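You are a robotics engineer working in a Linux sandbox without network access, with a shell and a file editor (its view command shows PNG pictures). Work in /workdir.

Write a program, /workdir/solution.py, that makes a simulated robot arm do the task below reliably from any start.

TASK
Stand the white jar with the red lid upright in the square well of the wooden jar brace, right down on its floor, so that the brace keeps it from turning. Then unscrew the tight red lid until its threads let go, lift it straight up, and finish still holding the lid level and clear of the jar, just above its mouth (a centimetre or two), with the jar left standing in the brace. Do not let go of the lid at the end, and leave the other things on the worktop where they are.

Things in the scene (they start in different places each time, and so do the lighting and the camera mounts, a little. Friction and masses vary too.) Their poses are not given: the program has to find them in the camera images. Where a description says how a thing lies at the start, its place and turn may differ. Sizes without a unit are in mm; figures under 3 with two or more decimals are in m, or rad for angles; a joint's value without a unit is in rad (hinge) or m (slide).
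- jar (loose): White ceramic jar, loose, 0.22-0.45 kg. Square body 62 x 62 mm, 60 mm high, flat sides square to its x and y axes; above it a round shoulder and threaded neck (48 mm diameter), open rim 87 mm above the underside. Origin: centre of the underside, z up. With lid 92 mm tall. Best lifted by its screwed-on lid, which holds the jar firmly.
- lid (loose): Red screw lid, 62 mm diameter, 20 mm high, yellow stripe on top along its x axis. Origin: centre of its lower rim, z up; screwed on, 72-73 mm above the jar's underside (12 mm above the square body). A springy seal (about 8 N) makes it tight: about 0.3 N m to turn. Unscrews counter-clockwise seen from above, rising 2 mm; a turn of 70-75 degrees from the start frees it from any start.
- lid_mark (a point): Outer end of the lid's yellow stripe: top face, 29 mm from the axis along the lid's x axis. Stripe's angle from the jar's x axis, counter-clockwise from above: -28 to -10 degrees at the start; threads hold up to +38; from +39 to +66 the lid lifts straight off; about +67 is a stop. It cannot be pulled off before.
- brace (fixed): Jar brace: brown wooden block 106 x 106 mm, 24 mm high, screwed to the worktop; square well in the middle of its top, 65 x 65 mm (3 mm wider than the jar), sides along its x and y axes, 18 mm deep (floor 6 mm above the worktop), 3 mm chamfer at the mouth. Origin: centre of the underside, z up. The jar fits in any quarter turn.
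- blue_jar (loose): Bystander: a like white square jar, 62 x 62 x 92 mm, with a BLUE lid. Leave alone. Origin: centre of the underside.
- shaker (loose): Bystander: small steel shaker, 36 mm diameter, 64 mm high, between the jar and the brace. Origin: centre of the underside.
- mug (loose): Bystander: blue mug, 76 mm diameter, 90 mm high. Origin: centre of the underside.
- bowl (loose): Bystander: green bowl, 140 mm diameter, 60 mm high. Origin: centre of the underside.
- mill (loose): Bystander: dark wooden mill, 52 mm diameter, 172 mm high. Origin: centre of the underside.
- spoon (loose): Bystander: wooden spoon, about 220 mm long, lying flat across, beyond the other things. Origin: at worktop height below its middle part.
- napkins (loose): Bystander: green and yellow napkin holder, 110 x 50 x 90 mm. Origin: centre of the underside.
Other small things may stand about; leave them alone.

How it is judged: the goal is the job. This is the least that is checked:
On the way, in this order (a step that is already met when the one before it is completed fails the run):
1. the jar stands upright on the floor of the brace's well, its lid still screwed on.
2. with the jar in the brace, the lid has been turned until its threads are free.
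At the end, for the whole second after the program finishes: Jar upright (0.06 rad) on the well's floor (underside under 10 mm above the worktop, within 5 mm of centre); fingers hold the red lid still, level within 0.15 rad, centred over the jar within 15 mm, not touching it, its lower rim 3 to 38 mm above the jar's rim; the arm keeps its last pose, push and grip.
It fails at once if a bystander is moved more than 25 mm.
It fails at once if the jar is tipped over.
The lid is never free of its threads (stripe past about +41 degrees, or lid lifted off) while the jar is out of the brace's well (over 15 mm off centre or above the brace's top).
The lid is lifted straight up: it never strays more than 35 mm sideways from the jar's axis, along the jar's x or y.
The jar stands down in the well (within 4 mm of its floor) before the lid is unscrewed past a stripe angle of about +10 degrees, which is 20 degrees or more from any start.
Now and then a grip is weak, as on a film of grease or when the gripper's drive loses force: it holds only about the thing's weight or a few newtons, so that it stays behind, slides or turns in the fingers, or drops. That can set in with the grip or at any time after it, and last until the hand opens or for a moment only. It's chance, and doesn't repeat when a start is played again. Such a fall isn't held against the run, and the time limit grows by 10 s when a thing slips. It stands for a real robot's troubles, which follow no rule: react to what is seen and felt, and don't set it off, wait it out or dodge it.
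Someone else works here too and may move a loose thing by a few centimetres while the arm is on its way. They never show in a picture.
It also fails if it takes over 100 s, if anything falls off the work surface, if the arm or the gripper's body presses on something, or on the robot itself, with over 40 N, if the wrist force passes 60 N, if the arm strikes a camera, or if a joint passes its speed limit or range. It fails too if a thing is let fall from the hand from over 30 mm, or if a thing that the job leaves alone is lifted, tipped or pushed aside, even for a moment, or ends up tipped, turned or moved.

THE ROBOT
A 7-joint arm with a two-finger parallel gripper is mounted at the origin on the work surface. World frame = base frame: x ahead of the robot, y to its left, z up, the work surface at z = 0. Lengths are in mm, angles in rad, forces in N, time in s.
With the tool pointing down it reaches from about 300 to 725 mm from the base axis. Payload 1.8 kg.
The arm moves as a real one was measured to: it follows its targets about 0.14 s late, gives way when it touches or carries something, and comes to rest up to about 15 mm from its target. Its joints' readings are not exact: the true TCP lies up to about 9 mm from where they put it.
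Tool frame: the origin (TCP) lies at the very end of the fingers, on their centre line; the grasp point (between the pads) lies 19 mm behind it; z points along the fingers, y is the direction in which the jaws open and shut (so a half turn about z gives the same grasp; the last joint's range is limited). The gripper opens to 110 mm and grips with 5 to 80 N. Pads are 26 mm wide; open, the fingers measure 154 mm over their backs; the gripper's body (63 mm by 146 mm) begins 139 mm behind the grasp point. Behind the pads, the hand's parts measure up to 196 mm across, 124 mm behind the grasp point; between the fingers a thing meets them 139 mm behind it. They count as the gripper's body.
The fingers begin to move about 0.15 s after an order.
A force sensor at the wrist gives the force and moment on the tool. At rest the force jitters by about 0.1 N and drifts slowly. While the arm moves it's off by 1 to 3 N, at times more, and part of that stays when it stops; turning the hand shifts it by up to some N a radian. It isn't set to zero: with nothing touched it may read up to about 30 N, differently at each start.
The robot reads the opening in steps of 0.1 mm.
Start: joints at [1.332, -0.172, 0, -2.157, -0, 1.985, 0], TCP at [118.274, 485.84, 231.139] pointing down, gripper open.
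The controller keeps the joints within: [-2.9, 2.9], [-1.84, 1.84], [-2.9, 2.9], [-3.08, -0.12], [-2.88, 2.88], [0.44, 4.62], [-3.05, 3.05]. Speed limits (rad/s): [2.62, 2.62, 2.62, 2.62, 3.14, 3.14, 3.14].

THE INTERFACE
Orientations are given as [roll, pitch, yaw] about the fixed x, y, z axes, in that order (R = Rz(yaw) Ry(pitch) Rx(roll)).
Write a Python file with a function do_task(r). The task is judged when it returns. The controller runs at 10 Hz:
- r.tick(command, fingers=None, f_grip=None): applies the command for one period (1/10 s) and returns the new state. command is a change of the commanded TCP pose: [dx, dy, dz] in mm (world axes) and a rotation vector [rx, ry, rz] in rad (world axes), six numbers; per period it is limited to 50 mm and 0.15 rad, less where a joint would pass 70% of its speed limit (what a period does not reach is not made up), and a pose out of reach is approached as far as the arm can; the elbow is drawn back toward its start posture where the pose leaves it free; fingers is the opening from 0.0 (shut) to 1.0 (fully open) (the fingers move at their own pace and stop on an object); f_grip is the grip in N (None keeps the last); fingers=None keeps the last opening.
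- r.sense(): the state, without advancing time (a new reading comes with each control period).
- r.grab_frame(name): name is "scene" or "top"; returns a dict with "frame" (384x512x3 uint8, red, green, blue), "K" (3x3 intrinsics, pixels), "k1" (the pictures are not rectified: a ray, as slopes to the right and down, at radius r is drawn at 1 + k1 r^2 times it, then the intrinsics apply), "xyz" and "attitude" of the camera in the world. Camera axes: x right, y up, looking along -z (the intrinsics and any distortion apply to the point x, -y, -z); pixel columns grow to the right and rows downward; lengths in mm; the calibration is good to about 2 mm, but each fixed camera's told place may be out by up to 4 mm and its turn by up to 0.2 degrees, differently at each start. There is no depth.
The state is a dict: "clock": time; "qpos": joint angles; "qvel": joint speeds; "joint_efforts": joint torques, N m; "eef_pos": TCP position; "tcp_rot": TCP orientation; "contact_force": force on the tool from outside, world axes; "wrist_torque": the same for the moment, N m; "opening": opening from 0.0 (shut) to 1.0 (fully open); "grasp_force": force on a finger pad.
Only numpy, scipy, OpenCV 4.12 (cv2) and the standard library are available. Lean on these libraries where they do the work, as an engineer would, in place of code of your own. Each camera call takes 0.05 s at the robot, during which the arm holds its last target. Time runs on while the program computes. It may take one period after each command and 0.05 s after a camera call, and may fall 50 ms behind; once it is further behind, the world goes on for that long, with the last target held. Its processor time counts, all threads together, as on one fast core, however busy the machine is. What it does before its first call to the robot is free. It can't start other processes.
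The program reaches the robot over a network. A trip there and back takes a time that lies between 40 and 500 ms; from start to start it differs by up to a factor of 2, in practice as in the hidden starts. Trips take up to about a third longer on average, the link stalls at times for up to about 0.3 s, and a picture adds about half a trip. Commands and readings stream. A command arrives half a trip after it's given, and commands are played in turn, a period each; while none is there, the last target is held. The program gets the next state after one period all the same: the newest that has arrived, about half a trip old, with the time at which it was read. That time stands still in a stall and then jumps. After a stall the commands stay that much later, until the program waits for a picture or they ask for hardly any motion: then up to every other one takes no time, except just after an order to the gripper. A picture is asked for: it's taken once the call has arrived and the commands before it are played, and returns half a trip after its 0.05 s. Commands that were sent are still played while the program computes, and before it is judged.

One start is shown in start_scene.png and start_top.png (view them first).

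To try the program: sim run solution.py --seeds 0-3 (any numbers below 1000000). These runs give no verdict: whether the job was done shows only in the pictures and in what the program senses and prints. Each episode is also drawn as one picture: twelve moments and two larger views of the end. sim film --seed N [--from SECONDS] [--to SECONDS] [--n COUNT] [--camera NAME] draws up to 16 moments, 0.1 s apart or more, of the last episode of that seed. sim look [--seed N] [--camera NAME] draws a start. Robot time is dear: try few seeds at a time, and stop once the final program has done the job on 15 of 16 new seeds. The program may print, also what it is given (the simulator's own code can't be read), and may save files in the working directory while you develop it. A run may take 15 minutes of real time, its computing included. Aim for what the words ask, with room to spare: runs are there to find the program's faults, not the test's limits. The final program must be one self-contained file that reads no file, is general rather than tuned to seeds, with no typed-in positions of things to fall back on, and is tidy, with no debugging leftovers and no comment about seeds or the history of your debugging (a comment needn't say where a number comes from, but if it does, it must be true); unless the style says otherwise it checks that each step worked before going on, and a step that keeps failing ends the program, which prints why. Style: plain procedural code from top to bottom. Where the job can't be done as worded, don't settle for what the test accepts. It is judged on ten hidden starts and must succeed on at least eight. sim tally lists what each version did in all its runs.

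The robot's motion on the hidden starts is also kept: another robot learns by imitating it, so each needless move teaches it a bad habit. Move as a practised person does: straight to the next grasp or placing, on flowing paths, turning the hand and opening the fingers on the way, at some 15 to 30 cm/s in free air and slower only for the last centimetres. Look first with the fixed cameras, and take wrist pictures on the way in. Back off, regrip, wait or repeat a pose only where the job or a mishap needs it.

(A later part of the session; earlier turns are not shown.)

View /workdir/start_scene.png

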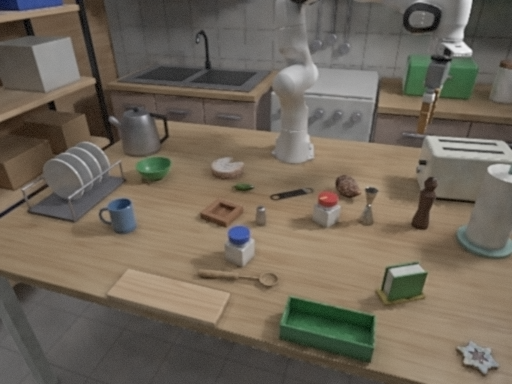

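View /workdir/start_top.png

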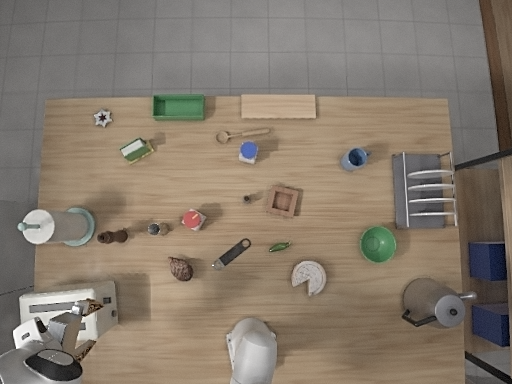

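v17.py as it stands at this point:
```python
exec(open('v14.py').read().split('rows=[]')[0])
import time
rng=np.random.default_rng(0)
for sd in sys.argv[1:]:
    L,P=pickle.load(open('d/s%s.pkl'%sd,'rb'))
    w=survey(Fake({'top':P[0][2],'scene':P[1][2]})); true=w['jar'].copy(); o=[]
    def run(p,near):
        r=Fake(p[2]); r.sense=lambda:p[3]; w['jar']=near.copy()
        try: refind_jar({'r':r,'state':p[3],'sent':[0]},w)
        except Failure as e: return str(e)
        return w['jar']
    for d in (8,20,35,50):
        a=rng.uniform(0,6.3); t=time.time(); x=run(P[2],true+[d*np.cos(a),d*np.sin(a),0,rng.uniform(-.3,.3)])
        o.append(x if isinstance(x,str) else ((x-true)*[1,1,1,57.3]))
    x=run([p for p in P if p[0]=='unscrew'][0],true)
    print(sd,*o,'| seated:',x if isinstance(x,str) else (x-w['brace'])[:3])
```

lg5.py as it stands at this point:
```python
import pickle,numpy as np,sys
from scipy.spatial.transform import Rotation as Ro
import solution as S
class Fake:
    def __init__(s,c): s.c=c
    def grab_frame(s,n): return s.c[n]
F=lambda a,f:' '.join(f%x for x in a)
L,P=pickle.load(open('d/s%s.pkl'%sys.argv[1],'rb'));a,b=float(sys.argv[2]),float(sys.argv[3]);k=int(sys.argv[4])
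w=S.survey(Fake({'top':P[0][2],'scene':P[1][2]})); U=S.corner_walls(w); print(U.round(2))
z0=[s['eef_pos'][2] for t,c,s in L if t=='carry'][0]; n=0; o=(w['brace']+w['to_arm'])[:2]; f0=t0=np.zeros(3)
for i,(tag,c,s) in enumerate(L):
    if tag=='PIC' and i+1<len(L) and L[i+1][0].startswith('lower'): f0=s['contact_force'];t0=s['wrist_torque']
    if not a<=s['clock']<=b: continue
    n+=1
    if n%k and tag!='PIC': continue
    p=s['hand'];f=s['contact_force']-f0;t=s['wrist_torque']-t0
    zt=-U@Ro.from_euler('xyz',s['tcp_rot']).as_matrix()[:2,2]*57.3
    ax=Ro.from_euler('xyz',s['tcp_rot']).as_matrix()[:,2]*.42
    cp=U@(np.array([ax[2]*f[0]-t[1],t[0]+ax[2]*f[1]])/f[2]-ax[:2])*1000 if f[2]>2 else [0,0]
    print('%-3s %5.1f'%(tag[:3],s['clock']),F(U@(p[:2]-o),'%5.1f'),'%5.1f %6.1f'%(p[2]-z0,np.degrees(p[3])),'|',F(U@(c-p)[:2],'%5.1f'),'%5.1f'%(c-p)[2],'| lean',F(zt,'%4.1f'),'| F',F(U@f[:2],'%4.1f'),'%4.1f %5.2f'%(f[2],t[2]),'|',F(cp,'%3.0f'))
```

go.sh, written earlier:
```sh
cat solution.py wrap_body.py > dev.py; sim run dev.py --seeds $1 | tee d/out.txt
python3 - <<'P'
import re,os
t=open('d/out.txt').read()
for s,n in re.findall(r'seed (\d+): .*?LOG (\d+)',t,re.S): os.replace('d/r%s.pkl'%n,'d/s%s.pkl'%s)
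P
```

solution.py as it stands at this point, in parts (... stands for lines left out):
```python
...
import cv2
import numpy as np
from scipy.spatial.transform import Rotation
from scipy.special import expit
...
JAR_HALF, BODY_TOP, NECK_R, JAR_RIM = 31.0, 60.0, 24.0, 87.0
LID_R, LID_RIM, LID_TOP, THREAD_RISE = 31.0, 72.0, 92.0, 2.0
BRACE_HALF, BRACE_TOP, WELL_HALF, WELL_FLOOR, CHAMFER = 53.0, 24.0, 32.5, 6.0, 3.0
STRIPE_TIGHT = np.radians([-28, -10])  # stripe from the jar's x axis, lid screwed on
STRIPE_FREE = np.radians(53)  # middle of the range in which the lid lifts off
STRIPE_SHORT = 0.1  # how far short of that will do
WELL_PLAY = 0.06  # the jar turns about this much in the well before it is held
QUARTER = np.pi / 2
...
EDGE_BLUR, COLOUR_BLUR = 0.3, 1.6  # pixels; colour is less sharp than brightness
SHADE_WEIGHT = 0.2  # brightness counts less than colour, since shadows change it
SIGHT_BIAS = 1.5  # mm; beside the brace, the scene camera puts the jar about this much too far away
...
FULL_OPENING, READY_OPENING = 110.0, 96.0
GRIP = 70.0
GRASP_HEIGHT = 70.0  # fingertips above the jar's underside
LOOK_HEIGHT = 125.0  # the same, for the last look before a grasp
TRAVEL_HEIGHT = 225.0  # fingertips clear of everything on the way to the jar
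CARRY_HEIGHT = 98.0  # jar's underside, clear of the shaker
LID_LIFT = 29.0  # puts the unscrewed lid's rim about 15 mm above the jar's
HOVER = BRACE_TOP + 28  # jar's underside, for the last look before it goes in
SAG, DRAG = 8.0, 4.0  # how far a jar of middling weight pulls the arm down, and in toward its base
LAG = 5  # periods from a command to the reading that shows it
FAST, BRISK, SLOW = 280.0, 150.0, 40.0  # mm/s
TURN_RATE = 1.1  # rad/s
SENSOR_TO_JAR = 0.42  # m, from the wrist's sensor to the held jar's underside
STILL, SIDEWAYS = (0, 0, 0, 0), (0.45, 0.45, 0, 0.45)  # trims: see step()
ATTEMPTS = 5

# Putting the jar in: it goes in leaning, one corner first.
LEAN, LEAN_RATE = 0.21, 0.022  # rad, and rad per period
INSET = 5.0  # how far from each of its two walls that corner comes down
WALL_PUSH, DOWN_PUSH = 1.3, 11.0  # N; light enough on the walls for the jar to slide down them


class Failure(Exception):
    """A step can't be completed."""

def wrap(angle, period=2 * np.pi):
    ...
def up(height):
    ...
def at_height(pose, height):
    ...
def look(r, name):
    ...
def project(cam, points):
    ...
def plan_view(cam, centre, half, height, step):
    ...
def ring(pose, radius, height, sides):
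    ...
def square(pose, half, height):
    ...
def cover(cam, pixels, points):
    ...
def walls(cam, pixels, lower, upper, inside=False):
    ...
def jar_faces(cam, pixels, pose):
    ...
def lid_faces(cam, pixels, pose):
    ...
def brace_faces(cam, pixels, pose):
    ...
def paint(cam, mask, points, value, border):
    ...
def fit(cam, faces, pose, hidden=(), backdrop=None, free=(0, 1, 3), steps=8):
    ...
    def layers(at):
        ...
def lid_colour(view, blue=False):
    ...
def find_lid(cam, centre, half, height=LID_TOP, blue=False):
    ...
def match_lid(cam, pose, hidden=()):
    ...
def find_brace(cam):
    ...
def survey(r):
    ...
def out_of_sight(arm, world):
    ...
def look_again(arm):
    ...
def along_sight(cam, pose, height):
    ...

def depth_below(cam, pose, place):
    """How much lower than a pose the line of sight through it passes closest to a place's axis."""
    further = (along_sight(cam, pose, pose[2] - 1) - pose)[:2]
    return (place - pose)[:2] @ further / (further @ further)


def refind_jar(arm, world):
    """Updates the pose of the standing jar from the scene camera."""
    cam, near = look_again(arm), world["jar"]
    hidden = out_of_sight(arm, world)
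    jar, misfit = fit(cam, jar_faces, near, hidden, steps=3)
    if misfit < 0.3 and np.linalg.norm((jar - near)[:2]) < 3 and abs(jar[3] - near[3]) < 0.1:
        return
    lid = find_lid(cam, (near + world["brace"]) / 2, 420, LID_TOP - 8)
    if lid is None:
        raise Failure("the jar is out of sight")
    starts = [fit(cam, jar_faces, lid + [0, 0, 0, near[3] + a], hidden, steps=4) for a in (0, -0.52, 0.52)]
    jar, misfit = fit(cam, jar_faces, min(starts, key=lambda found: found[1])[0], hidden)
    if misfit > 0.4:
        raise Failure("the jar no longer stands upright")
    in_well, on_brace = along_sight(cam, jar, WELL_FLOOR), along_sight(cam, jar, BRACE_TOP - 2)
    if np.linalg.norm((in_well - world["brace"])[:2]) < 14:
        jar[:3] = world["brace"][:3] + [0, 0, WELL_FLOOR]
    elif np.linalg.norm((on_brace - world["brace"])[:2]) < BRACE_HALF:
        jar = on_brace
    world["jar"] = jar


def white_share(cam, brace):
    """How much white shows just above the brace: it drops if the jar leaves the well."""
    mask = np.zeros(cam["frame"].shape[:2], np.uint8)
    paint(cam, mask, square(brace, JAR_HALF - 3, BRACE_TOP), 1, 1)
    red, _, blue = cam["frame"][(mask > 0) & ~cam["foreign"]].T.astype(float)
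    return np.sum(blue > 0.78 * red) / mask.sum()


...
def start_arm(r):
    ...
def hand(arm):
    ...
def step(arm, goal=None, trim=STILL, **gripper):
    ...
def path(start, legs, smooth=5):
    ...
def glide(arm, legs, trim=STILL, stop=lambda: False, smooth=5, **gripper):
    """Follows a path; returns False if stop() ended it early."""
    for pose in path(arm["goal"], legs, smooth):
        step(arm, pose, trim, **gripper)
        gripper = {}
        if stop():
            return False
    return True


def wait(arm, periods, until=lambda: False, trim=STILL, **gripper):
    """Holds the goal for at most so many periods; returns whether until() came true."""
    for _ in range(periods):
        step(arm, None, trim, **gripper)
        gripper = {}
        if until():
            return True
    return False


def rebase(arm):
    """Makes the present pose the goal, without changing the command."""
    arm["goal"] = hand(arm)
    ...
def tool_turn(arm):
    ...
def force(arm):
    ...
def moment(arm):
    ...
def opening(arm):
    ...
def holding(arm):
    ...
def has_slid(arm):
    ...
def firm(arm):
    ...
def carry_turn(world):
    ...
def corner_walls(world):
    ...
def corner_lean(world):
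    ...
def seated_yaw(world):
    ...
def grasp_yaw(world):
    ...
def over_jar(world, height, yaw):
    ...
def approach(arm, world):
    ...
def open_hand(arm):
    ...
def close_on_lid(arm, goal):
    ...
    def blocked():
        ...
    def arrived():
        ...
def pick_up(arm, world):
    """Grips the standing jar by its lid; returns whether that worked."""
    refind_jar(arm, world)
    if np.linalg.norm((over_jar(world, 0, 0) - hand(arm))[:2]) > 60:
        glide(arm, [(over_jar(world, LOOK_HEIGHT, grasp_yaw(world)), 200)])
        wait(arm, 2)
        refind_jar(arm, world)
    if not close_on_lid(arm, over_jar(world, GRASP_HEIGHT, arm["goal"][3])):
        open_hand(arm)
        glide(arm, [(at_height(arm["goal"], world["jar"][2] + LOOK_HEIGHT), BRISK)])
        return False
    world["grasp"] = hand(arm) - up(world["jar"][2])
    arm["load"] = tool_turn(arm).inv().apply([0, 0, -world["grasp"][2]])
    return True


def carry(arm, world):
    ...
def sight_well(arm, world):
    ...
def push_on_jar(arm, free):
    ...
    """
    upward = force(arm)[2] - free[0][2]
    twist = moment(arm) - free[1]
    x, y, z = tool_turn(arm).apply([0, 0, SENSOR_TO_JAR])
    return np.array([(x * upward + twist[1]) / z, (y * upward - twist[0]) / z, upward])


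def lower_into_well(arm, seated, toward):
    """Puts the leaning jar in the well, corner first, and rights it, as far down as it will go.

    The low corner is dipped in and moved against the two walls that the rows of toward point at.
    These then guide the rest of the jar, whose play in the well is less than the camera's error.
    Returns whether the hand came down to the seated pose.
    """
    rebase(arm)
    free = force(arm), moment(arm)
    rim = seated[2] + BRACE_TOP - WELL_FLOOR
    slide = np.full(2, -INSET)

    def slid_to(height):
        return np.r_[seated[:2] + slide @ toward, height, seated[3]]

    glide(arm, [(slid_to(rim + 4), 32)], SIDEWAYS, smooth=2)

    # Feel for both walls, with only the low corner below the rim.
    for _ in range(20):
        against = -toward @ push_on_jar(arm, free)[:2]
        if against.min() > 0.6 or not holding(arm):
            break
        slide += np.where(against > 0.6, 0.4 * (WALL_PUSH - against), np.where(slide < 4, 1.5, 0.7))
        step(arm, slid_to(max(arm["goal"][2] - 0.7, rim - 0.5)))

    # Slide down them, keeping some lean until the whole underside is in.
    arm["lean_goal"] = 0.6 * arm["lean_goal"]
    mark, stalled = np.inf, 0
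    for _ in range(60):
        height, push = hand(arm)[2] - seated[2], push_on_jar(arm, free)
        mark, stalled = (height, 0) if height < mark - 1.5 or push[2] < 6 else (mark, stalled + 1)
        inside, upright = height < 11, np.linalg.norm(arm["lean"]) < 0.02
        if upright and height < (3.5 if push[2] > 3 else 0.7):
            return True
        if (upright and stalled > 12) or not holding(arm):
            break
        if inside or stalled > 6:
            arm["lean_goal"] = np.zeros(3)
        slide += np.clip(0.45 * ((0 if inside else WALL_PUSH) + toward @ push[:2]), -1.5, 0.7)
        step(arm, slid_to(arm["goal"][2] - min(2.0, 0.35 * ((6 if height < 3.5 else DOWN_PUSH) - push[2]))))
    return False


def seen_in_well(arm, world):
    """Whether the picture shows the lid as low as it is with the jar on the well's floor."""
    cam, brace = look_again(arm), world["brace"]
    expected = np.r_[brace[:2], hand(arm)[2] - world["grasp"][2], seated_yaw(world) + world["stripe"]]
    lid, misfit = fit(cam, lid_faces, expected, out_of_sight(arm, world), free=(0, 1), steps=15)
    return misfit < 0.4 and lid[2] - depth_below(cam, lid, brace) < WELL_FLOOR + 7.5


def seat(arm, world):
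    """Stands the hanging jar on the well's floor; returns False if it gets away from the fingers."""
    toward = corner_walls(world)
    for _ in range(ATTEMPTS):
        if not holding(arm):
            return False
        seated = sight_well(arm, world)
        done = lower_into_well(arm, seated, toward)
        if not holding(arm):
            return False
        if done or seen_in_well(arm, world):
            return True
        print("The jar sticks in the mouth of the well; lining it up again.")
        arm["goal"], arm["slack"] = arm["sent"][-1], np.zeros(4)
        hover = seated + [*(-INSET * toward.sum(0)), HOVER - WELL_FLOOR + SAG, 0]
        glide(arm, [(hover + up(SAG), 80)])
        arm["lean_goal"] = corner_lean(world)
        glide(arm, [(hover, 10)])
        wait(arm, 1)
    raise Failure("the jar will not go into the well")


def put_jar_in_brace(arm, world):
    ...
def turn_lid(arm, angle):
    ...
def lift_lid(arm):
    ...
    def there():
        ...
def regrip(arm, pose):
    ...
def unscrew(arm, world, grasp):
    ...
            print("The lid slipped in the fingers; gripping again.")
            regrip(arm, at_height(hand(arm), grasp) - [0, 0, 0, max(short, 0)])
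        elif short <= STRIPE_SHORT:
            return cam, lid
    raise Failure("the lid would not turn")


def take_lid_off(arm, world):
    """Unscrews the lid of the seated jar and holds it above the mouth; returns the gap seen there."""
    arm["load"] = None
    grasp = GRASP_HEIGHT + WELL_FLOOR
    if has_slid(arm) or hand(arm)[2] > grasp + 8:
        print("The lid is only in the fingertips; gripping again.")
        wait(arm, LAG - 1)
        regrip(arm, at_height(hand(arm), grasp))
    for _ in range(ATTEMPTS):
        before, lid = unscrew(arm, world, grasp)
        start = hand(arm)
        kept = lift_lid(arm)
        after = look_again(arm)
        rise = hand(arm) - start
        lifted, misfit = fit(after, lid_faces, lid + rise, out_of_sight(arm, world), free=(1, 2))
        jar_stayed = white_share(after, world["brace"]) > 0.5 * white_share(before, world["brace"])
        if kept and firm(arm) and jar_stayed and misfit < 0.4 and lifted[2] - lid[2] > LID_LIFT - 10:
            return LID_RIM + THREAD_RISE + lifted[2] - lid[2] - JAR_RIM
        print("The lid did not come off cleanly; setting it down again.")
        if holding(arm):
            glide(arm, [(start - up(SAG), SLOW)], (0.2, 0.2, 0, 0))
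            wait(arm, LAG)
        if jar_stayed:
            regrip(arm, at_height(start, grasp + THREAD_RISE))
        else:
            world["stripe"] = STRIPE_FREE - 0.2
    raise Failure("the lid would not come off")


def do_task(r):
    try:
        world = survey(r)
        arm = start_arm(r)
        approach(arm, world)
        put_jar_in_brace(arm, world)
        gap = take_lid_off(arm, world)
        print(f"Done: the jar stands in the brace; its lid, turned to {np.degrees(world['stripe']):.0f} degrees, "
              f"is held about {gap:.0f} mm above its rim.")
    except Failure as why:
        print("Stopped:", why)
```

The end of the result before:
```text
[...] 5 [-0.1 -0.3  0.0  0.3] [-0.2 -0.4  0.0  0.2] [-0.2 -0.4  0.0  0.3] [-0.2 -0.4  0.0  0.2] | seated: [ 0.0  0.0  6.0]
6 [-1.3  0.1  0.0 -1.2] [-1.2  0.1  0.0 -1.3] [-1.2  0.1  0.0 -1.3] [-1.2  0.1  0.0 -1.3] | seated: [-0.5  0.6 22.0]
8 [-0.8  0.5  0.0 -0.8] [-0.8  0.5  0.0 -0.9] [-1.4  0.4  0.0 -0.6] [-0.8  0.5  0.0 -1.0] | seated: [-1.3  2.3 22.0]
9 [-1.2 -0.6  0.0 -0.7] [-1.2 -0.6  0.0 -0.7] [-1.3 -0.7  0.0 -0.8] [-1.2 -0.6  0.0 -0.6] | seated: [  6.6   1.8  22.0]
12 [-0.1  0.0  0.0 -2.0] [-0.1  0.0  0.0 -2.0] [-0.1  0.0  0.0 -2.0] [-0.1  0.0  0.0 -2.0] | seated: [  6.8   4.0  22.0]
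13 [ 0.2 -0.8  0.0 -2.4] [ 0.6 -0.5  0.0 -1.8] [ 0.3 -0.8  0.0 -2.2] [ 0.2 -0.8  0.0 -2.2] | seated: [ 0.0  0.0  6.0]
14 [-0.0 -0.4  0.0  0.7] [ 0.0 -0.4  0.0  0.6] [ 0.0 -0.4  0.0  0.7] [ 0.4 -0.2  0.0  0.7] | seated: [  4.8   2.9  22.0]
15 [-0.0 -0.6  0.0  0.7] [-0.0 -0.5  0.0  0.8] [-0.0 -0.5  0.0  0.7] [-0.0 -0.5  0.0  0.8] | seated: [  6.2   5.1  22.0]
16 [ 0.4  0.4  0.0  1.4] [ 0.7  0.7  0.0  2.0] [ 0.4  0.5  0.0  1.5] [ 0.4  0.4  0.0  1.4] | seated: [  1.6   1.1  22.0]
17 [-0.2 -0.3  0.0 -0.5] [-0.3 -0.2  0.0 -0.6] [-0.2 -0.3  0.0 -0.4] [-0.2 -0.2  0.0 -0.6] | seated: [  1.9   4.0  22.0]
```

```bash
cd /workdir && cat > v18.py <<'P'
exec(open('v14.py').read().split('rows=[]')[0])
for sd in sys.argv[1:]:
    L,P=pickle.load(open('d/s%s.pkl'%sd,'rb'))
    w=survey(Fake({'top':P[0][2],'scene':P[1][2]}));o=[]
    for p,ref in [(p,w['jar']) for p in P if p[0]=='refind_jar'][:1]+[(p,w['brace']) for p in P if p[0] in('unscrew','take_lid_off')]:
        c=look(Fake(p[2]),0); h=out_of_sight({'state':p[3]},w)
        lid=find_lid(c,(w['jar']+w['brace'])/2,420,LID_TOP-8)
        l2=fit(c,lid_faces,lid,h,free=(0,1))[0]; l3=fit(c,lid_faces,l2,h,free=(0,1))[0]
        o.append(-np.array([depth_below(c,x,ref) for x in(lid,l2,l3)]))
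    print(sd,*o)
P
python3 v18.py 0 4 5 6 8 9 12 13 14 15 16 17
```

```text
0 [-7.5  0.4  0.3] [ 19.5  13.3  11.8] [ 46.0  40.1  37.4]
4 [-6.8  0.7  0.9] [ 20.5  13.6  12.5] [ 46.2  38.9  38.5]
5 [-9.0  0.4  0.2] [ 19.0  10.6  10.1] [ 46.0  39.1  38.0]
6 [ 11.6   1.2   0.6] [ 20.8  14.5  12.5] [ 45.7  40.2  39.8]
8 [ 5.2 -0.2 -0.1] [ 17.0  12.1  11.7] [ 49.2  41.6  40.4]
9 [-8.7  1.2  1.0] [  5.0  11.6  11.7] [ 46.0  40.0  38.5]
12 [-11.5 -20.6 -20.7] [ 18.3   9.9   9.6] [ 43.8  37.3  36.2]
13 [ 5.6  0.9  1.1] [ 17.8  10.6  10.3] [ 47.2  38.7  37.4]
14 [ 6.6 -0.4 -0.4] [ 17.9  11.1  10.9] [ 44.9  37.8  36.3]
15 [ 8.0 -0.3 -0.1] [ 17.9  11.6  11.2] [ 50.7  42.4  40.8]
16 [-11.4 -20.6 -21.1] [ 16.7  12.3  11.6] [ 46.2  39.0  37.0]
17 [ 5.7  0.6  0.6] [ 20.7  12.5  11.5] [ 45.7  39.0  37.8]
```

```bash
cd /workdir && python3 - <<'P'
t=open('solution.py').read()
def rep(a,b,n=1):
    global t
    assert t.count(a)==n,(t.count(a),a)
    t=t.replace(a,b)
a=t.index('def seen_in_well'); b=t.index('def seat(')
t=t[:a]+t[b:]
rep('''def refind_jar''','''def down_in_well(cam, pose, brace, hidden):
    """Whether the lid of a jar at the brace, near a pose, shows as low as with the jar on the well's floor."""
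    for _ in range(2):
        pose, misfit = fit(cam, lid_faces, pose, hidden, free=(0, 1))
    return misfit < 0.4 and pose[2] - depth_below(cam, pose, brace) < WELL_FLOOR + 8


def refind_jar''')
a=t.index('    in_well, on_brace = '); b=t.index('def white_share')
t=t[:a]+'''    brace, on_brace = world["brace"], along_sight(cam, jar, BRACE_TOP - 2)
    if np.linalg.norm((on_brace - brace)[:2]) < BRACE_HALF:
        in_well = np.linalg.norm((on_brace - brace)[:2]) < 35 and down_in_well(cam, jar, brace, hidden)
        jar = np.r_[brace[:2], WELL_FLOOR, jar[3]] if in_well else on_brace
    world["jar"] = jar


'''+t[b:]
rep('''        if done or seen_in_well(arm, world):
            return True
''','''        if done:
            return True
        # The hand also stops short if the jar has slid down in the fingers; a picture tells which.
        cam = look_again(arm)
        expected = at_height(world["brace"], hand(arm)[2] - world["grasp"][2])
        if down_in_well(cam, expected, world["brace"], out_of_sight(arm, world)):
            return True
''')
open('solution.py','w').write(t)
P
python3 v17.py 0 4 5 6 8 9 12 13 14 15 16 17 | sed 's/\[.*|//'; sed -n 715,765p solution.py
```

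```text
0  seated: [ 0.0  0.0  6.0]
4  seated: [ 0.0  0.0  6.0]
5  seated: [ 0.0  0.0  6.0]
6  seated: [ 0.0  0.0  6.0]
8  seated: [ 0.0  0.0  6.0]
9  seated: [ 0.0  0.0  6.0]
12  seated: [ 0.0  0.0  6.0]
13  seated: [ 0.0  0.0  6.0]
14  seated: [ 0.0  0.0  6.0]
15  seated: [ 0.0  0.0  6.0]
16  seated: [ 0.0  0.0  6.0]
17  seated: [ 0.0  0.0  6.0]
def seat(arm, world):
    """Stands the hanging jar on the well's floor; returns False if it gets away from the fingers."""
    toward = corner_walls(world)
    for _ in range(ATTEMPTS):
        if not holding(arm):
            return False
        seated = sight_well(arm, world)
        done = lower_into_well(arm, seated, toward)
        if not holding(arm):
            return False
        if done:
            return True
        # The hand also stops short if the jar has slid down in the fingers; a picture tells which.
        cam = look_again(arm)
        expected = at_height(world["brace"], hand(arm)[2] - world["grasp"][2])
        if down_in_well(cam, expected, world["brace"], out_of_sight(arm, world)):
            return True
        print("The jar sticks in the mouth of the well; lining it up again.")
        arm["goal"], arm["slack"] = arm["sent"][-1], np.zeros(4)
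        hover = seated + [*(-INSET * toward.sum(0)), HOVER - WELL_FLOOR + SAG, 0]
        glide(arm, [(hover + up(SAG), 80)])
        arm["lean_goal"] = corner_lean(world)
        glide(arm, [(hover, 10)])
        wait(arm, 1)
    raise Failure("the jar will not go into the well")


def put_jar_in_brace(arm, world):
    """Takes the jar from wherever it stands to the well's floor, and keeps hold of its lid."""
    for _ in range(ATTEMPTS):
        if not pick_up(arm, world):
            print("The fingers missed the lid; looking again.")
        elif world["jar"][2] == WELL_FLOOR or (carry(arm, world) and seat(arm, world)):
            return
        else:
            print("The jar slipped; taking it again.")
            lost = not holding(arm)
            world["jar"][3] += hand(arm)[3] - world["grasp"][3]
            open_hand(arm)
            if lost and arm["goal"][2] < LOOK_HEIGHT + 10:
                glide(arm, [(at_height(arm["goal"], LOOK_HEIGHT + BRACE_TOP), BRISK)])
    raise Failure("the jar could not be kept in the fingers")


def turn_lid(arm, angle):
    """Turns the hand with hardly any push, letting it follow the lid's axis and the threads' rise.

    Returns False, at once, if the grip is felt to weaken.
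    """
    rebase(arm)
    free = moment(arm)[2]
```

```bash
cd /workdir && sim run solution.py --seeds 100-107
```

```text
seed 100: ran (29.17 s, 0.41 s of it while the program computed)
  peaks (forces smoothed over 0.04 s; joint_speed as a share of its limit): {'wrist_N': 10.61, 'joint_speed': 0.35}
  printed:
    The jar sticks in the mouth of the well; lining it up again.
    Done: the jar stands in the brace; its lid, turned to 59 degrees, is held about 14 mm above its rim.
seed 101: ran (22.74 s, 0.4 s of it while the program computed)
  peaks (forces smoothed over 0.04 s; joint_speed as a share of its limit): {'wrist_N': 8.46, 'joint_speed': 0.48}
  printed:
    Done: the jar stands in the brace; its lid, turned to 53 degrees, is held about 14 mm above its rim.
seed 102: ran (19.77 s, 0.41 s of it while the program computed)
  peaks (forces smoothed over 0.04 s; joint_speed as a share of its limit): {'wrist_N': 10.12, 'joint_speed': 0.35}
  printed:
    Done: the jar stands in the brace; its lid, turned to 55 degrees, is held about 14 mm above its rim.
seed 103: ran (25.33 s, 0.42 s of it while the program computed)
  peaks (forces smoothed over 0.04 s; joint_speed as a share of its limit): {'wrist_N': 8.25, 'joint_speed': 0.35}
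  printed:
    Done: the jar stands in the brace; its lid, turned to 56 degrees, is held about 13 mm above its rim.
seed 104: ran (20.89 s, 0.42 s of it while the program computed)
  peaks (forces smoothed over 0.04 s; joint_speed as a share of its limit): {'wrist_N': 8.72, 'joint_speed': 0.42}
  printed:
    Done: the jar stands in the brace; its lid, turned to 51 degrees, is held about 14 mm above its rim.
seed 105: ran (33.11 s, 0.49 s of it while the program computed)
  peaks (forces smoothed over 0.04 s; joint_speed as a share of its limit): {'wrist_N': 11.03, 'joint_speed': 0.56}
  printed:
    The jar sticks in the mouth of the well; lining it up again.
    Done: the jar stands in the brace; its lid, turned to 47 degrees, is held about 14 mm above its rim.
seed 106: ran (22.27 s, 0.32 s of it while the program computed)
  peaks (forces smoothed over 0.04 s; joint_speed as a share of its limit): {'wrist_N': 8.27, 'joint_speed': 0.36}
  printed:
    Done: the jar stands in the brace; its lid, turned to 58 degrees, is held about 14 mm above its rim.
seed 107: ran (19.58 s, 0.35 s of it while the program computed)
  peaks (forces smoothed over 0.04 s; joint_speed as a share of its limit): {'wrist_N': 7.36, 'joint_speed': 0.34}
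  printed:
    Done: the jar stands in the brace; its lid, turned to 51 degrees, is held about 14 mm above its rim.
seed 100 drawn, picture: /workdir/pics/film_74_100.png
seed 101 drawn, picture: /workdir/pics/film_74_101.png
seed 102 drawn, picture: /workdir/pics/film_74_102.png
seed 103 drawn, picture: /workdir/pics/film_74_103.png
seed 104 drawn, picture: /workdir/pics/film_74_104.png
seed 105 drawn, picture: /workdir/pics/film_74_105.png
seed 106 drawn, picture: /workdir/pics/film_74_106.png
seed 107 drawn, picture: /workdir/pics/film_74_107.png
8 run
```

View /workdir/pics/film_74_105.png

```bash
cd /workdir && bash go.sh 100,105 | grep -v "drawn\|printed\|LOG"; python3 lg5.py 100 9 22 2 | awk '$1=="low" || $1=="PIC"'; python3 lg5.py 105 9 24 2 | awk '$1=="low" || $1=="PIC"'
```

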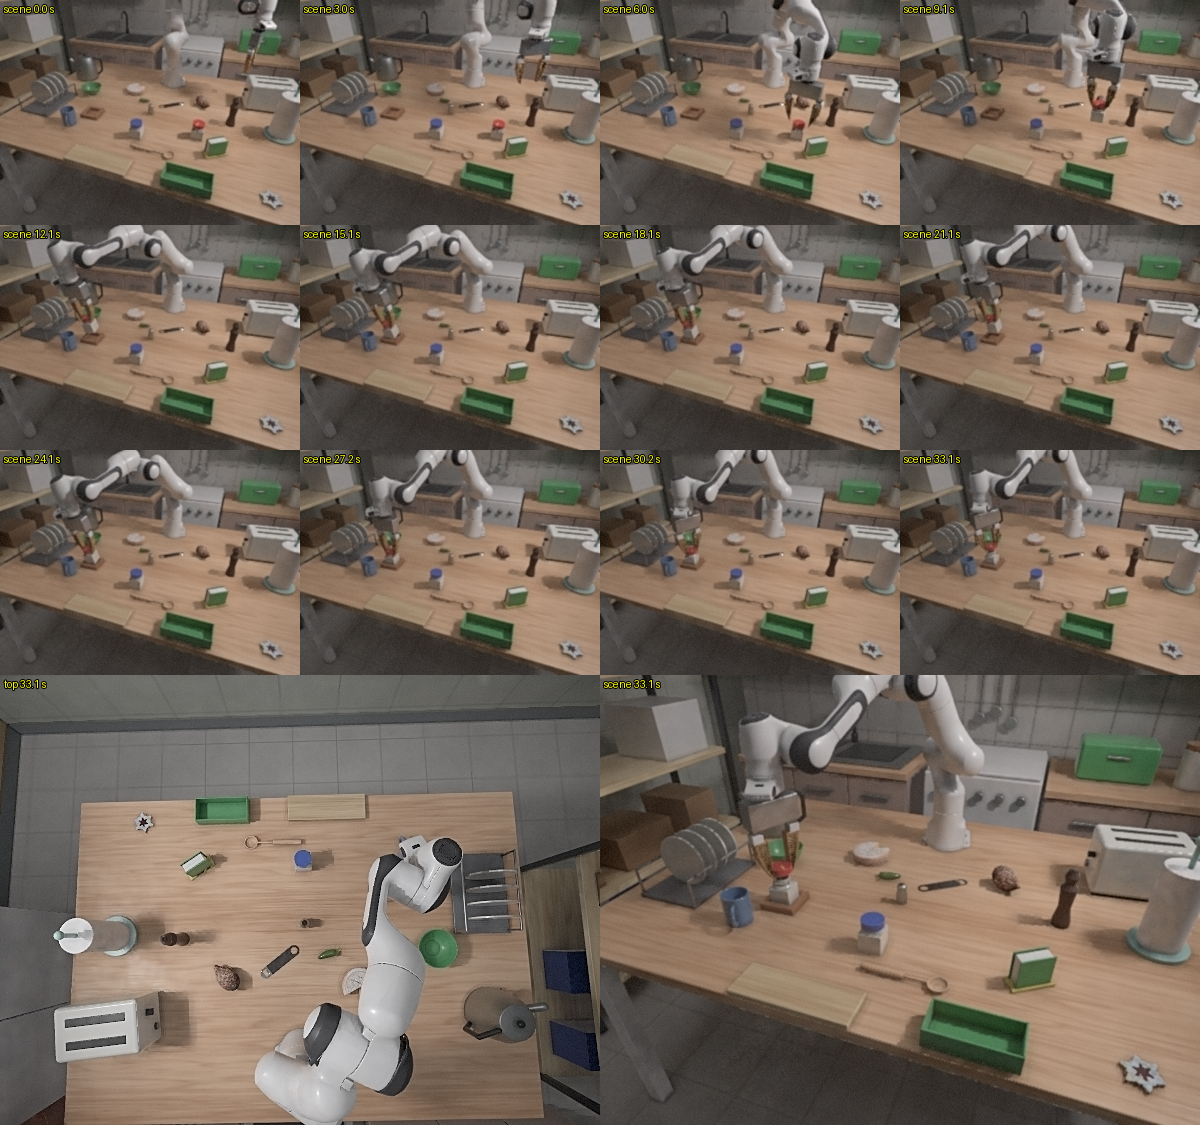

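```text
seed 100: ran (21.33 s, 0.41 s of it while the program computed)
  peaks (forces smoothed over 0.04 s; joint_speed as a share of its limit): {'wrist_N': 7.77, 'joint_speed': 0.35}
    Done: the jar stands in the brace; its lid, turned to 59 degrees, is held about 14 mm above its rim.
seed 105: ran (37.2 s, 0.65 s of it while the program computed)
  peaks (forces smoothed over 0.04 s; joint_speed as a share of its limit): {'wrist_N': 10.92, 'joint_speed': 0.49}
    The jar sticks in the mouth of the well; lining it up again.
    Done: the jar stands in the brace; its lid, turned to 65 degrees, is held about 15 mm above its rim.
2 run
PIC  11.7  -1.9  -6.0  52.5  -16.0 |  -0.4   3.9   7.5 | lean  8.2  9.6 | F  0.0  0.0  0.0  0.00 |   0   0
low  12.0  -2.1  -5.7  52.5  -15.9 |  -1.3   4.1   3.0 | lean  8.3  9.6 | F  0.3 -0.1  0.3 -0.01 |   0   0
low  12.2  -2.2  -5.6  52.5  -15.9 |  -2.8   4.4  -3.2 | lean  8.3  9.5 | F  0.6 -0.6  0.4  0.00 |   0   0
low  12.4  -3.0  -3.7  51.7  -15.8 |  -3.6   2.8  -8.6 | lean  8.3  9.4 | F  0.7 -0.3  0.5 -0.00 |   0   0
low  12.6  -5.2  -2.0  46.8  -15.2 |  -3.1   0.4  -9.8 | lean  8.3  9.2 | F -0.1  0.0  0.2 -0.00 |   0   0
low  12.8  -7.4  -1.4  40.0  -14.3 |   0.5   0.8  -5.2 | lean  8.4  9.2 | F  1.0 -0.5 -0.5 -0.01 |   0   0
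low  13.0  -9.4  -1.3  33.7  -13.1 |   5.5   3.7  -0.2 | lean  8.5  9.1 | F  1.2 -0.5  0.5 -0.01 |   0   0
low  13.2 -10.5  -1.4  30.1  -12.5 |   9.5   6.8   1.9 | lean  8.7  9.1 | F  0.2 -0.2  0.2 -0.00 |   0   0
low  13.4  -9.8  -0.3  28.3  -12.4 |  11.1   7.9   2.8 | lean  8.7  8.9 | F -0.1 -0.6  0.2 -0.01 |   0   0
low  13.6  -9.3   0.9  26.2  -12.4 |  11.9   8.1   4.9 | lean  8.7  8.8 | F  0.3  0.1  0.6 -0.01 |   0   0
low  13.8  -7.4   2.4  24.6  -12.5 |  11.5   7.5   6.4 | lean  8.8  8.8 | F  0.2 -1.5  1.4  0.03 |   0   0
low  14.0  -6.5   2.8  24.1  -12.5 |  12.0   6.7   7.0 | lean  8.9  8.7 | F -0.7 -2.3  1.8  0.05 |   0   0
low  14.2  -6.4   3.0  24.2  -12.5 |  12.9   6.0   4.9 | lean  9.0  8.8 | F -0.7 -2.3  1.9  0.04 |   0   0
low  14.3  -5.8   2.9  24.0  -12.5 |  12.7   5.3   1.1 | lean  9.1  8.8 | F -1.0 -2.6  1.4  0.03 |   0   0
low  14.6  -3.8   3.3  23.5  -12.4 |  11.2   4.4  -2.4 | lean  8.9  8.8 | F -1.1 -2.6  2.3  0.04 | -22  25
low  14.7  -0.1   4.0  20.3  -12.2 |   7.5   2.1  -3.2 | lean  8.1  8.4 | F -1.7 -3.0  4.6 -0.03 |  13 -21
low  15.0  -0.6   3.2  15.4  -12.3 |   7.2   0.6  -2.3 | lean  7.2  7.3 | F -2.2 -3.0  4.3 -0.06 |  26  16
low  15.2  -1.3   2.5  12.8  -12.4 |   6.1  -1.3  -3.7 | lean  6.9  6.7 | F -2.1 -3.5  6.3 -0.06 |  10  42
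low  15.4  -0.4   3.3  11.9  -12.2 |   3.3  -4.6  -5.8 | lean  6.2  6.1 | F -2.7 -3.2  9.7 -0.05 | -22  -4
low  15.6  -0.5   2.7   9.9  -11.6 |   0.6  -7.0  -4.7 | lean  4.2  4.6 | F -2.2 -3.6  9.8 -0.03 | -28  -7
PIC  18.0   2.0   2.5   7.9   59.4 |  -1.8  -0.6   5.2 | lean  0.2  0.0 | F  3.0 -0.9  4.1 -0.11 | -209 -143
PIC  19.9  -0.8   4.9  36.3   59.8 |   2.5  -4.1   8.7 | lean  0.1 -0.2 | F  0.7  0.0  3.2 -0.07 | -243 -227
PIC  13.2  -5.5   0.2  51.7   -7.7 |   2.6  -1.8   8.4 | lean  8.7  8.9 | F  0.0  0.0  0.0  0.00 |   0   0
low  13.4  -5.7   0.4  51.6   -7.6 |   2.5  -3.1   3.8 | lean  8.7  8.9 | F -0.1 -0.0  0.1 -0.01 |   0   0
low  13.6  -5.8   0.4  51.6   -7.6 |   2.0  -4.4  -2.5 | lean  8.7  8.9 | F -0.1 -0.1 -0.1 -0.01 |   0   0
low  13.8  -5.1   0.7  51.0   -7.5 |   0.5  -6.1  -8.1 | lean  8.6  8.8 | F -0.2  0.0 -0.1 -0.02 |   0   0
low  14.0  -4.0   0.6  44.7   -7.5 |  -2.2  -8.4  -7.3 | lean  8.5  8.8 | F  0.3 -0.1  0.3 -0.02 |   0   0
low  14.2  -3.8  -0.3  37.2   -7.8 |  -1.7  -6.6  -1.4 | lean  8.5  8.8 | F -0.3 -0.4 -0.3 -0.01 |   0   0
low  14.4  -4.2  -0.9  32.8   -8.3 |   1.7  -3.1   1.5 | lean  8.5  8.7 | F -0.4  0.0  3.2 -0.01 |  31  -5
low  14.6  -4.7  -1.1  32.5   -8.7 |   5.2   0.2   0.4 | lean  8.5  8.6 | F -0.3 -0.6  3.8 -0.01 |  47  73
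low  14.8  -4.8  -1.2  32.3   -8.8 |   7.5   2.4  -0.4 | lean  8.5  8.5 | F -0.3 -0.4  5.1 -0.01 |  31  43
low  15.0  -4.8  -1.2  32.3   -8.8 |   8.9   3.9  -0.3 | lean  8.5  8.5 | F -0.3 -0.1  4.9 -0.01 |  26  18
low  15.2  -4.4  -0.5  32.6   -8.8 |   9.9   4.5  -0.7 | lean  8.6  8.4 | F -1.0 -0.5  4.7 -0.00 |  52  19
low  15.4  -4.2  -0.2  32.8   -8.8 |  11.1   5.7  -0.8 | lean  8.7  8.5 | F -1.2 -0.9  4.6 -0.00 |  53  29
low  15.6  -4.0   0.0  33.0   -8.7 |  11.5   6.4  -3.0 | lean  8.8  8.6 | F -1.2 -0.9  4.7 -0.00 |  31  12
low  15.8  -3.8   0.4  33.2   -8.7 |  11.6   6.4  -7.3 | lean  8.9  8.8 | F -1.5 -1.6  4.7 -0.01 |  31  45
low  16.0  -3.5   0.9  33.4   -8.7 |  11.4   6.1 -11.4 | lean  9.0  8.9 | F -1.7 -1.3  5.7 -0.01 |  13   7
low  16.2  -0.8   4.9  32.5   -8.9 |   7.6   1.1 -12.5 | lean  8.2  8.0 | F -3.4 -4.4 11.3  0.03 |   7  41
low  16.4  -0.2   5.8  31.5   -9.1 |   5.2  -1.7 -12.0 | lean  7.3  6.8 | F -3.6 -3.9  9.6  0.03 |  28  22
low  16.6  -0.6   4.9  30.3   -9.2 |   4.3  -2.6 -11.5 | lean  6.7  6.1 | F -3.2 -3.7 11.1  0.03 |  26  25
low  16.8  -0.8   4.6  29.9   -9.2 |   3.4  -3.8 -11.0 | lean  6.4  5.9 | F -3.0 -3.0 11.6  0.03 |  31  11
low  17.0  -1.0   4.1  29.5   -9.2 |   3.0  -4.5 -10.1 | lean  6.2  5.7 | F -2.4 -3.0 11.8  0.02 |  19  20
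low  17.2  -1.2   3.7  29.1   -9.2 |   2.7  -5.1  -9.2 | lean  6.0  5.5 | F -2.1 -2.2 11.4  0.02 |  16  -0
low  17.4  -1.3   3.4  28.9   -9.2 |   2.5  -5.5  -8.8 | lean  5.8  5.4 | F -1.8 -2.1 11.1  0.00 |  14   8
low  17.6  -1.3   3.2  28.8   -9.3 |   2.5  -5.8  -8.7 | lean  5.7  5.3 | F -1.7 -1.8 10.8  0.00 |  14   6
low  17.8  -1.4   3.0  28.7   -9.2 |   2.6  -5.8  -8.8 | lean  5.6  5.2 | F -1.6 -1.7 10.5  0.00 |  14   9
low  18.0  -1.2   3.2  28.6   -9.3 |   2.5  -6.1  -9.1 | lean  5.6  5.1 | F -2.3 -2.3 11.8  0.02 |  14  15
low  18.2  -0.6   4.7  28.3   -9.4 |   0.9  -8.7  -8.0 | lean  4.9  4.3 | F -3.5 -3.8 11.7  0.02 |  11  18
low  18.4  -0.8   4.2  25.7   -9.6 |  -0.5 -10.1  -5.3 | lean  2.5  1.7 | F -2.4 -2.5  9.6  0.01 |  -7 -17
low  18.6  -1.0   3.3  24.1   -9.6 |  -1.3 -10.5  -4.9 | lean  1.5  0.4 | F -1.8 -1.6  8.0  0.01 | -10 -24
low  18.8  -1.2   2.9  23.4   -9.6 |  -1.7 -10.7  -6.3 | lean  1.0 -0.2 | F -1.4 -0.6  7.6  0.00 | -12 -55
low  19.0  -1.1   2.9  23.1   -9.6 |  -1.9 -10.9  -8.5 | lean  0.8 -0.5 | F -1.0 -0.2  7.2  0.02 | -24 -67
low  19.2  -1.1   3.0  23.0   -9.6 |  -2.1 -11.0 -10.8 | lean  0.6 -0.6 | F -0.4 -0.5  8.1  0.02 | -50 -42
low  19.4  -1.1   2.9  22.7   -9.6 |  -2.1 -10.9 -12.3 | lean  0.6 -0.7 | F -0.3 -0.4  9.4  0.04 | -46 -47
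low  19.6  -1.1   2.7  22.5   -9.6 |  -2.2 -10.9 -13.0 | lean  0.5 -0.8 | F -0.4 -0.8 10.5  0.03 | -44 -35
low  19.8  -1.2   2.4  22.2   -9.6 |  -2.3 -11.0 -12.8 | lean  0.5 -0.8 | F -1.1 -1.3 11.6  0.02 | -17 -23
low  20.0  -1.2   2.3  22.1   -9.6 |  -2.5 -11.5 -12.2 | lean  0.5 -0.8 | F -1.1 -1.1 12.1  0.03 | -20 -29
low  20.2  -1.2   2.3  22.0   -9.6 |  -2.9 -12.1 -11.4 | lean  0.4 -0.8 | F -0.9 -1.2 12.4  0.03 | -25 -27
low  20.4  -1.2   2.2  22.0   -9.6 |  -3.2 -12.6 -10.5 | lean  0.4 -0.9 | F -0.9 -1.0 12.2  0.02 | -22 -30
low  20.6  -1.1   2.2  22.0   -9.6 |  -3.5 -13.0  -9.8 | lean  0.4 -0.9 | F -0.4 -0.6 11.4  0.03 | -39 -37
low  20.8  -1.1   2.2  22.0   -9.6 |  -3.6 -13.3  -9.6 | lean  0.3 -1.0 | F -0.4 -0.4 11.0  0.01 | -37 -42
low  21.0  -1.0   2.2  22.0   -9.6 |  -3.6 -13.4  -9.7 | lean  0.3 -1.0 | F -0.4 -0.2 10.9  0.02 | -33 -44
low  21.2  -1.0   2.2  22.1   -9.6 |  -3.6 -13.4 -10.0 | lean  0.3 -1.0 | F -0.2 -0.3 10.4  0.01 | -39 -36
PIC  21.9  -1.0   2.2  22.0   -9.6 |  -3.6 -13.3  -9.9 | lean  0.3 -1.1 | F -0.1  0.0 10.5  0.02 | -44 -47
```

```bash
cd /workdir && cp solution.py v_final1.py && python3 - <<'P'
t=open('solution.py').read()
def rep(a,b,n=1):
    global t
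    assert t.count(a)==n,(t.count(a),a)
    t=t.replace(a,b)
a=t.index('    glide(arm, [(slid_to(rim + 4), 32)]'); b=t.index('    # Slide down them')
t=t[:a]+'''    # Dip the low corner, but not before it is clear of both walls.
    for _ in range(30):
        clear = (toward @ (hand(arm) - seated)[:2]).max() < 2.5 - inset
        change = slid_to(rim + (4 if clear or arm["goal"][2] < rim + 13 else 14)) - arm["goal"]
        step(arm, arm["goal"] + np.clip(change, [-2, -2, -3.2, -0.02], [2, 2, 3.2, 0.02]), SIDEWAYS)
        if arm["goal"][2] < rim + 4.5:
            break

    # Feel for both walls, with only that corner below the rim.
    for _ in range(20):
        push = push_on_jar(arm, free)
        against = -toward @ push[:2]
        if against.min() > 0.6:
            break
        if not holding(arm) or (push[2] > 3 and hand(arm)[2] > rim + 7):
            return False
        slide += np.where(against > 0.6, 0.4 * (WALL_PUSH - against), np.where(slide < 4, 1.5, 0.7))
        step(arm, slid_to(max(arm["goal"][2] - 0.7, rim + 0.5)))

'''+t[b:]
rep('def lower_into_well(arm, seated, toward):','def lower_into_well(arm, seated, toward, inset):')
rep('np.full(2, -INSET)','np.full(2, -inset)')
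rep('''    for _ in range(ATTEMPTS):
        if not holding(arm):
            return False
        seated = sight_well(arm, world)
        done = lower_into_well(arm, seated, toward)''','''    for inset in np.linspace(INSET, 2 * INSET, ATTEMPTS):
        if not holding(arm):
            return False
        seated = sight_well(arm, world)
        done = lower_into_well(arm, seated, toward, inset)''')
rep('''        cam = look_again(arm)
        expected = at_height(world["brace"], hand(arm)[2] - world["grasp"][2])
        if down_in_well(cam, expected, world["brace"], out_of_sight(arm, world)):
            return True
''','''        expected = at_height(world["brace"], hand(arm)[2] - world["grasp"][2])
        if expected[2] < BRACE_TOP:
            if down_in_well(look_again(arm), expected, world["brace"], out_of_sight(arm, world)):
                return True
''')
rep('[*(-INSET * toward.sum(0)), HOVER','[*(-inset * toward.sum(0)), HOVER')
rep('''    The low corner is dipped in and moved against the two walls that the rows of toward point at.
    These then guide the rest of the jar, whose play in the well is less than the camera's error.
''','''    The low corner is dipped in, inset from the two walls that the rows of toward point at, and moved
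    against them. They then guide the rest of the jar, whose play in the well is less than the camera's error.
''')
rep('INSET = 5.0  #','INSET = 5.5  #')
open('solution.py','w').write(t)
P
awk 'length>120' solution.py; bash go.sh 105,108,109 | grep -v "drawn\|printed\|LOG"; for s in 105 108 109; do python3 lg5.py $s 9 24 3 | awk '$1=="low" || $1=="PIC"'; done
```

```text
seed 105: ran (27.42 s, 0.5 s of it while the program computed)
  peaks (forces smoothed over 0.04 s; joint_speed as a share of its limit): {'wrist_N': 10.06, 'joint_speed': 0.5}
    The jar has slid down in the fingers.
    The lid is only in the fingertips; gripping again.
    Done: the jar stands in the brace; its lid, turned to 53 degrees, is held about 14 mm above its rim.
seed 108: ran (20.73 s, 0.31 s of it while the program computed)
  peaks (forces smoothed over 0.04 s; joint_speed as a share of its limit): {'wrist_N': 7.42, 'joint_speed': 0.34}
    Done: the jar stands in the brace; its lid, turned to 53 degrees, is held about 14 mm above its rim.
seed 109: ran (23.42 s, 0.5 s of it while the program computed)
  peaks (forces smoothed over 0.04 s; joint_speed as a share of its limit): {'wrist_N': 11.19, 'joint_speed': 0.36}
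    Done: the jar stands in the brace; its lid, turned to 68 degrees, is held about 13 mm above its rim.
3 run
PIC  13.1  -6.1  -0.3  51.3   -8.2 |   2.8  -1.8   8.7 | lean  8.7  8.9 | F  0.0  0.0  0.0  0.00 |   0   0
low  13.3  -6.3  -0.2  51.3   -8.2 |   0.4  -5.9   2.4 | lean  8.7  8.9 | F -0.2  0.0  0.3 -0.00 |   0   0
low  13.6  -6.1   0.1  51.0   -8.2 |   0.3  -6.6  -2.1 | lean  8.6  8.8 | F -0.3 -0.5  1.2 -0.00 |   0   0
low  13.9  -5.5   0.2  38.9   -7.4 |  -3.1 -10.6  10.1 | lean  8.4  8.8 | F -0.2  0.2 -0.1 -0.00 |   0   0
low  14.2  -6.0  -1.1  35.4   -7.0 |  -3.2  -9.5  13.5 | lean  8.5  8.9 | F -0.1  0.0  0.3 -0.01 |   0   0
low  14.5  -8.1  -3.8  37.2   -6.3 |  -2.2  -8.7   8.6 | lean  8.5  8.8 | F -0.1 -0.0  0.1 -0.01 |   0   0
low  14.8  -9.7  -4.8  37.3   -6.0 |   1.6  -5.0   1.3 | lean  8.6  8.8 | F -0.2  0.3 -0.0 -0.02 |   0   0
low  15.1 -10.4  -5.8  33.9   -5.9 |   6.8   0.4   2.7 | lean  8.6  8.8 | F -0.2 -0.3  0.5 -0.01 |   0   0
low  15.4 -10.9  -7.1  29.8   -5.8 |  11.8   6.2   5.7 | lean  8.7  8.9 | F -0.3 -0.2 -0.0 -0.00 |   0   0
low  15.7 -10.0  -7.1  29.3   -5.7 |  13.0   8.3   6.1 | lean  8.7  8.8 | F -0.5 -0.1  0.0 -0.01 |   0   0
low  16.0  -5.6  -2.1  27.7   -5.7 |  10.7   5.4   7.8 | lean  8.5  8.5 | F -0.4  0.1 -0.1 -0.02 |   0   0
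low  16.3  -3.8  -1.3  27.2   -5.6 |  11.0   6.7   8.3 | lean  8.6  8.8 | F -0.7 -0.9  0.1 -0.01 |   0   0
low  16.6  -2.9  -0.8  27.5   -5.5 |  12.1   6.8   8.0 | lean  8.7  9.0 | F -1.1 -1.2  0.2  0.02 |   0   0
low  16.9  -1.5  -0.3  27.7   -5.4 |  11.7   6.7   1.8 | lean  8.8  9.2 | F -1.4 -1.3  0.7  0.02 |   0   0
low  17.2   2.8   2.4  26.3   -5.4 |   8.0   3.9  -2.9 | lean  8.4  8.9 | F -2.8 -2.6  5.2 -0.12 |   5 -18
low  17.5   3.0   3.8  23.9   -5.6 |   5.6  -0.4  -6.4 | lean  7.1  7.1 | F -3.4 -3.2  5.3 -0.11 |  83  -9
low  17.8   2.0   2.0  18.9   -5.7 |   5.4  -1.1  -7.3 | lean  6.6  6.4 | F -2.1 -3.0  4.6 -0.12 |  -1  15
low  18.1   1.2   0.4  14.8   -5.7 |   3.4  -3.4  -8.6 | lean  6.4  6.2 | F -2.0 -2.9  7.2 -0.02 |   6  12
low  18.4   1.5   1.5  13.8   -5.7 |   0.4  -8.1 -11.2 | lean  5.8  5.4 | F -3.2 -4.1 11.9  0.02 | -10   9
low  18.7   0.6   1.3  10.5   -5.5 |  -3.1 -12.3  -7.3 | lean  3.0  2.2 | F -3.6 -4.2  9.9  0.01 |  27  17
PIC  23.8   0.2   0.4  10.2   69.7 |  -0.6  -0.8   2.0 | lean -0.4 -0.4 | F  1.4 -0.2  3.7 -0.18 | -134 -116
PIC  11.6  -7.8  -5.2  48.9  -15.6 |   5.1   2.6  11.3 | lean  8.9  8.9 | F  0.0  0.0  0.0  0.00 |   0   0
low  11.7  -8.0  -5.0  48.9  -15.6 |   4.5   4.9   8.2 | lean  8.9  8.9 | F  0.0 -0.3 -0.2 -0.00 |   0   0
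low  12.0  -8.4  -4.3  48.8  -15.7 |   5.7   5.4  -1.4 | lean  9.0  8.9 | F  0.4 -0.4 -0.1  0.02 |   0   0
low  12.3 -10.1   0.6  43.9  -16.0 |   8.4   0.2  -4.3 | lean  9.1  8.5 | F -0.1  0.3 -0.5  0.00 |   0   0
low  12.6  -7.8   1.0  33.4  -16.0 |  10.6   4.3   4.1 | lean  9.1  8.6 | F -0.5 -0.1  0.3  0.00 |   0   0
low  12.9  -7.1   1.0  29.4  -16.0 |  14.5   8.8   6.6 | lean  9.1  8.6 | F -0.2 -0.5 -0.4  0.00 |   0   0
low  13.2  -2.6   5.0  27.5  -16.1 |  12.8   7.7   8.5 | lean  8.9  8.5 | F -0.4 -1.7  0.4  0.04 |   0   0
low  13.5  -0.2   5.4  26.8  -16.1 |  12.0   7.1   7.2 | lean  9.1  8.8 | F -1.2 -1.9  0.9  0.03 |   0   0
low  13.8   0.2   5.6  27.0  -16.1 |  11.7   6.2   1.1 | lean  9.2  8.9 | F -2.6 -2.3  1.7  0.00 |   0   0
low  14.1   1.5   7.4  23.8  -16.1 |   8.3   2.3  -1.5 | lean  8.0  7.9 | F -4.2 -3.7  5.5  0.01 |  60  30
low  14.4  -0.2   5.7  17.3  -16.2 |   7.4   1.5  -1.0 | lean  7.2  6.7 | F -2.7 -3.1  3.9  0.02 | -12  33
low  14.7  -1.3   4.6  12.7  -16.2 |   5.3  -0.6  -1.9 | lean  7.0  6.5 | F -2.5 -3.0  4.9  0.02 |   4  38
low  15.0  -0.6   5.4  11.5  -16.3 |   0.9  -5.0  -5.3 | lean  6.0  5.7 | F -3.8 -2.9  9.4  0.00 |   2 -18
PIC  17.5   0.3   5.1   8.2   58.8 |  -0.9  -0.1   5.5 | lean  0.3  0.2 | F  1.6 -1.1  3.8  0.04 | -171 -153
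PIC  19.3   0.5   5.7  36.4   59.3 |  -1.7  -1.1   8.8 | lean -0.3  0.1 | F -0.7 -0.2  3.4  0.06 | -105 -188
PIC  12.6  -5.5  -1.8  54.0  -41.5 |   3.4  -1.5   6.2 | lean  9.6  8.0 | F  0.0  0.0  0.0  0.00 |   0   0
low  12.8  -5.4  -2.0  53.9  -41.5 |   1.4  -1.0   3.1 | lean  9.6  8.0 | F  0.0 -0.3 -0.1  0.01 |   0   0
low  13.1  -5.1  -1.9  53.6  -42.0 |   1.0  -0.8  -6.2 | lean  9.6  8.0 | F -0.3 -0.6  0.5 -0.00 |   0   0
low  13.3  -6.3  -2.0  47.0  -43.0 |   0.9  -0.6  -9.2 | lean  9.3  8.0 | F -0.2 -0.3  0.1 -0.01 |   0   0
low  13.6  -7.0  -2.6  37.1  -43.0 |   4.7   3.2  -3.9 | lean  9.3  8.1 | F  0.2  0.1 -0.7 -0.00 |   0   0
low  13.9  -6.9  -2.0  29.1  -43.2 |   9.0   7.1   2.0 | lean  9.3  8.2 | F -0.0  0.2 -0.5  0.00 |   0   0
low  14.3  -5.6  -0.6  25.9  -43.1 |  11.4   9.4   5.0 | lean  9.1  8.2 | F -0.5 -0.5 -0.8 -0.01 |   0   0
low  14.6  -4.7   1.6  24.1  -43.0 |  10.9   8.9   4.8 | lean  9.2  8.4 | F -2.5 -1.2  0.8 -0.06 |   0   0
low  14.8  -4.2   2.0  24.0  -43.0 |   9.1   9.2  -1.1 | lean  9.2  8.6 | F -3.8 -1.8  1.7 -0.09 |   0   0
low  15.2  -1.9   6.1  19.9  -43.0 |   3.2   5.6  -2.4 | lean  7.7  7.3 | F -4.4 -0.5  6.1 -0.18 |  25 -22
low  15.4  -2.6   7.2  18.8  -42.9 |   0.5   5.1  -5.9 | lean  6.6  6.6 | F -3.4  0.0  8.1 -0.18 |  -4 -53
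low  15.7  -4.1   7.8  17.6  -42.8 |  -0.9   4.8  -6.9 | lean  6.3  6.4 | F -3.4 -0.6 10.1 -0.17 |   4 -28
low  16.1  -5.3   8.4  16.7  -42.8 |  -2.9   3.7  -6.5 | lean  6.0  6.4 | F -3.4 -0.5 11.0 -0.18 |  13 -31
low  16.4  -5.7   9.3  16.0  -42.8 |  -6.3   0.8  -6.2 | lean  5.5  6.0 | F -3.4 -0.8 12.3 -0.12 | -16 -49
low  16.6  -5.2  10.3  16.2  -43.3 | -11.2  -3.5  -4.5 | lean  2.2  3.2 | F -2.3 -1.0 12.6  0.15 | -19 -50
low  16.9  -3.8   8.7  18.2  -43.7 | -15.2  -4.0  -5.7 | lean -0.3  1.1 | F  0.1  0.6  9.4  0.13 | -77 -80
low  17.3  -4.5   6.4  14.4  -44.0 | -14.1  -1.8  -5.1 | lean -0.8  0.5 | F  2.0  1.2  1.8  0.16 |   0   0
low  17.5  -4.6   6.8  11.6  -43.9 | -12.7  -1.5  -8.2 | lean -1.1  0.3 | F  2.6  1.1  2.5  0.15 | -268 -158
low  17.9  -4.3   6.7   9.6  -43.9 | -11.7  -1.0 -12.2 | lean -1.2  0.1 | F  2.6  1.1  2.4  0.16 | -287 -151
PIC  20.2  -1.9   2.8   9.2   29.7 |  -1.8   1.5   4.3 | lean -0.8  0.1 | F -0.4  0.6  2.6 -0.01 | -105 -220
PIC  22.0  -0.3   2.8  37.1   29.8 |  -4.4   1.7   9.1 | lean -0.3  0.5 | F -0.4 -0.2  2.3 -0.00 | -138 -232
```

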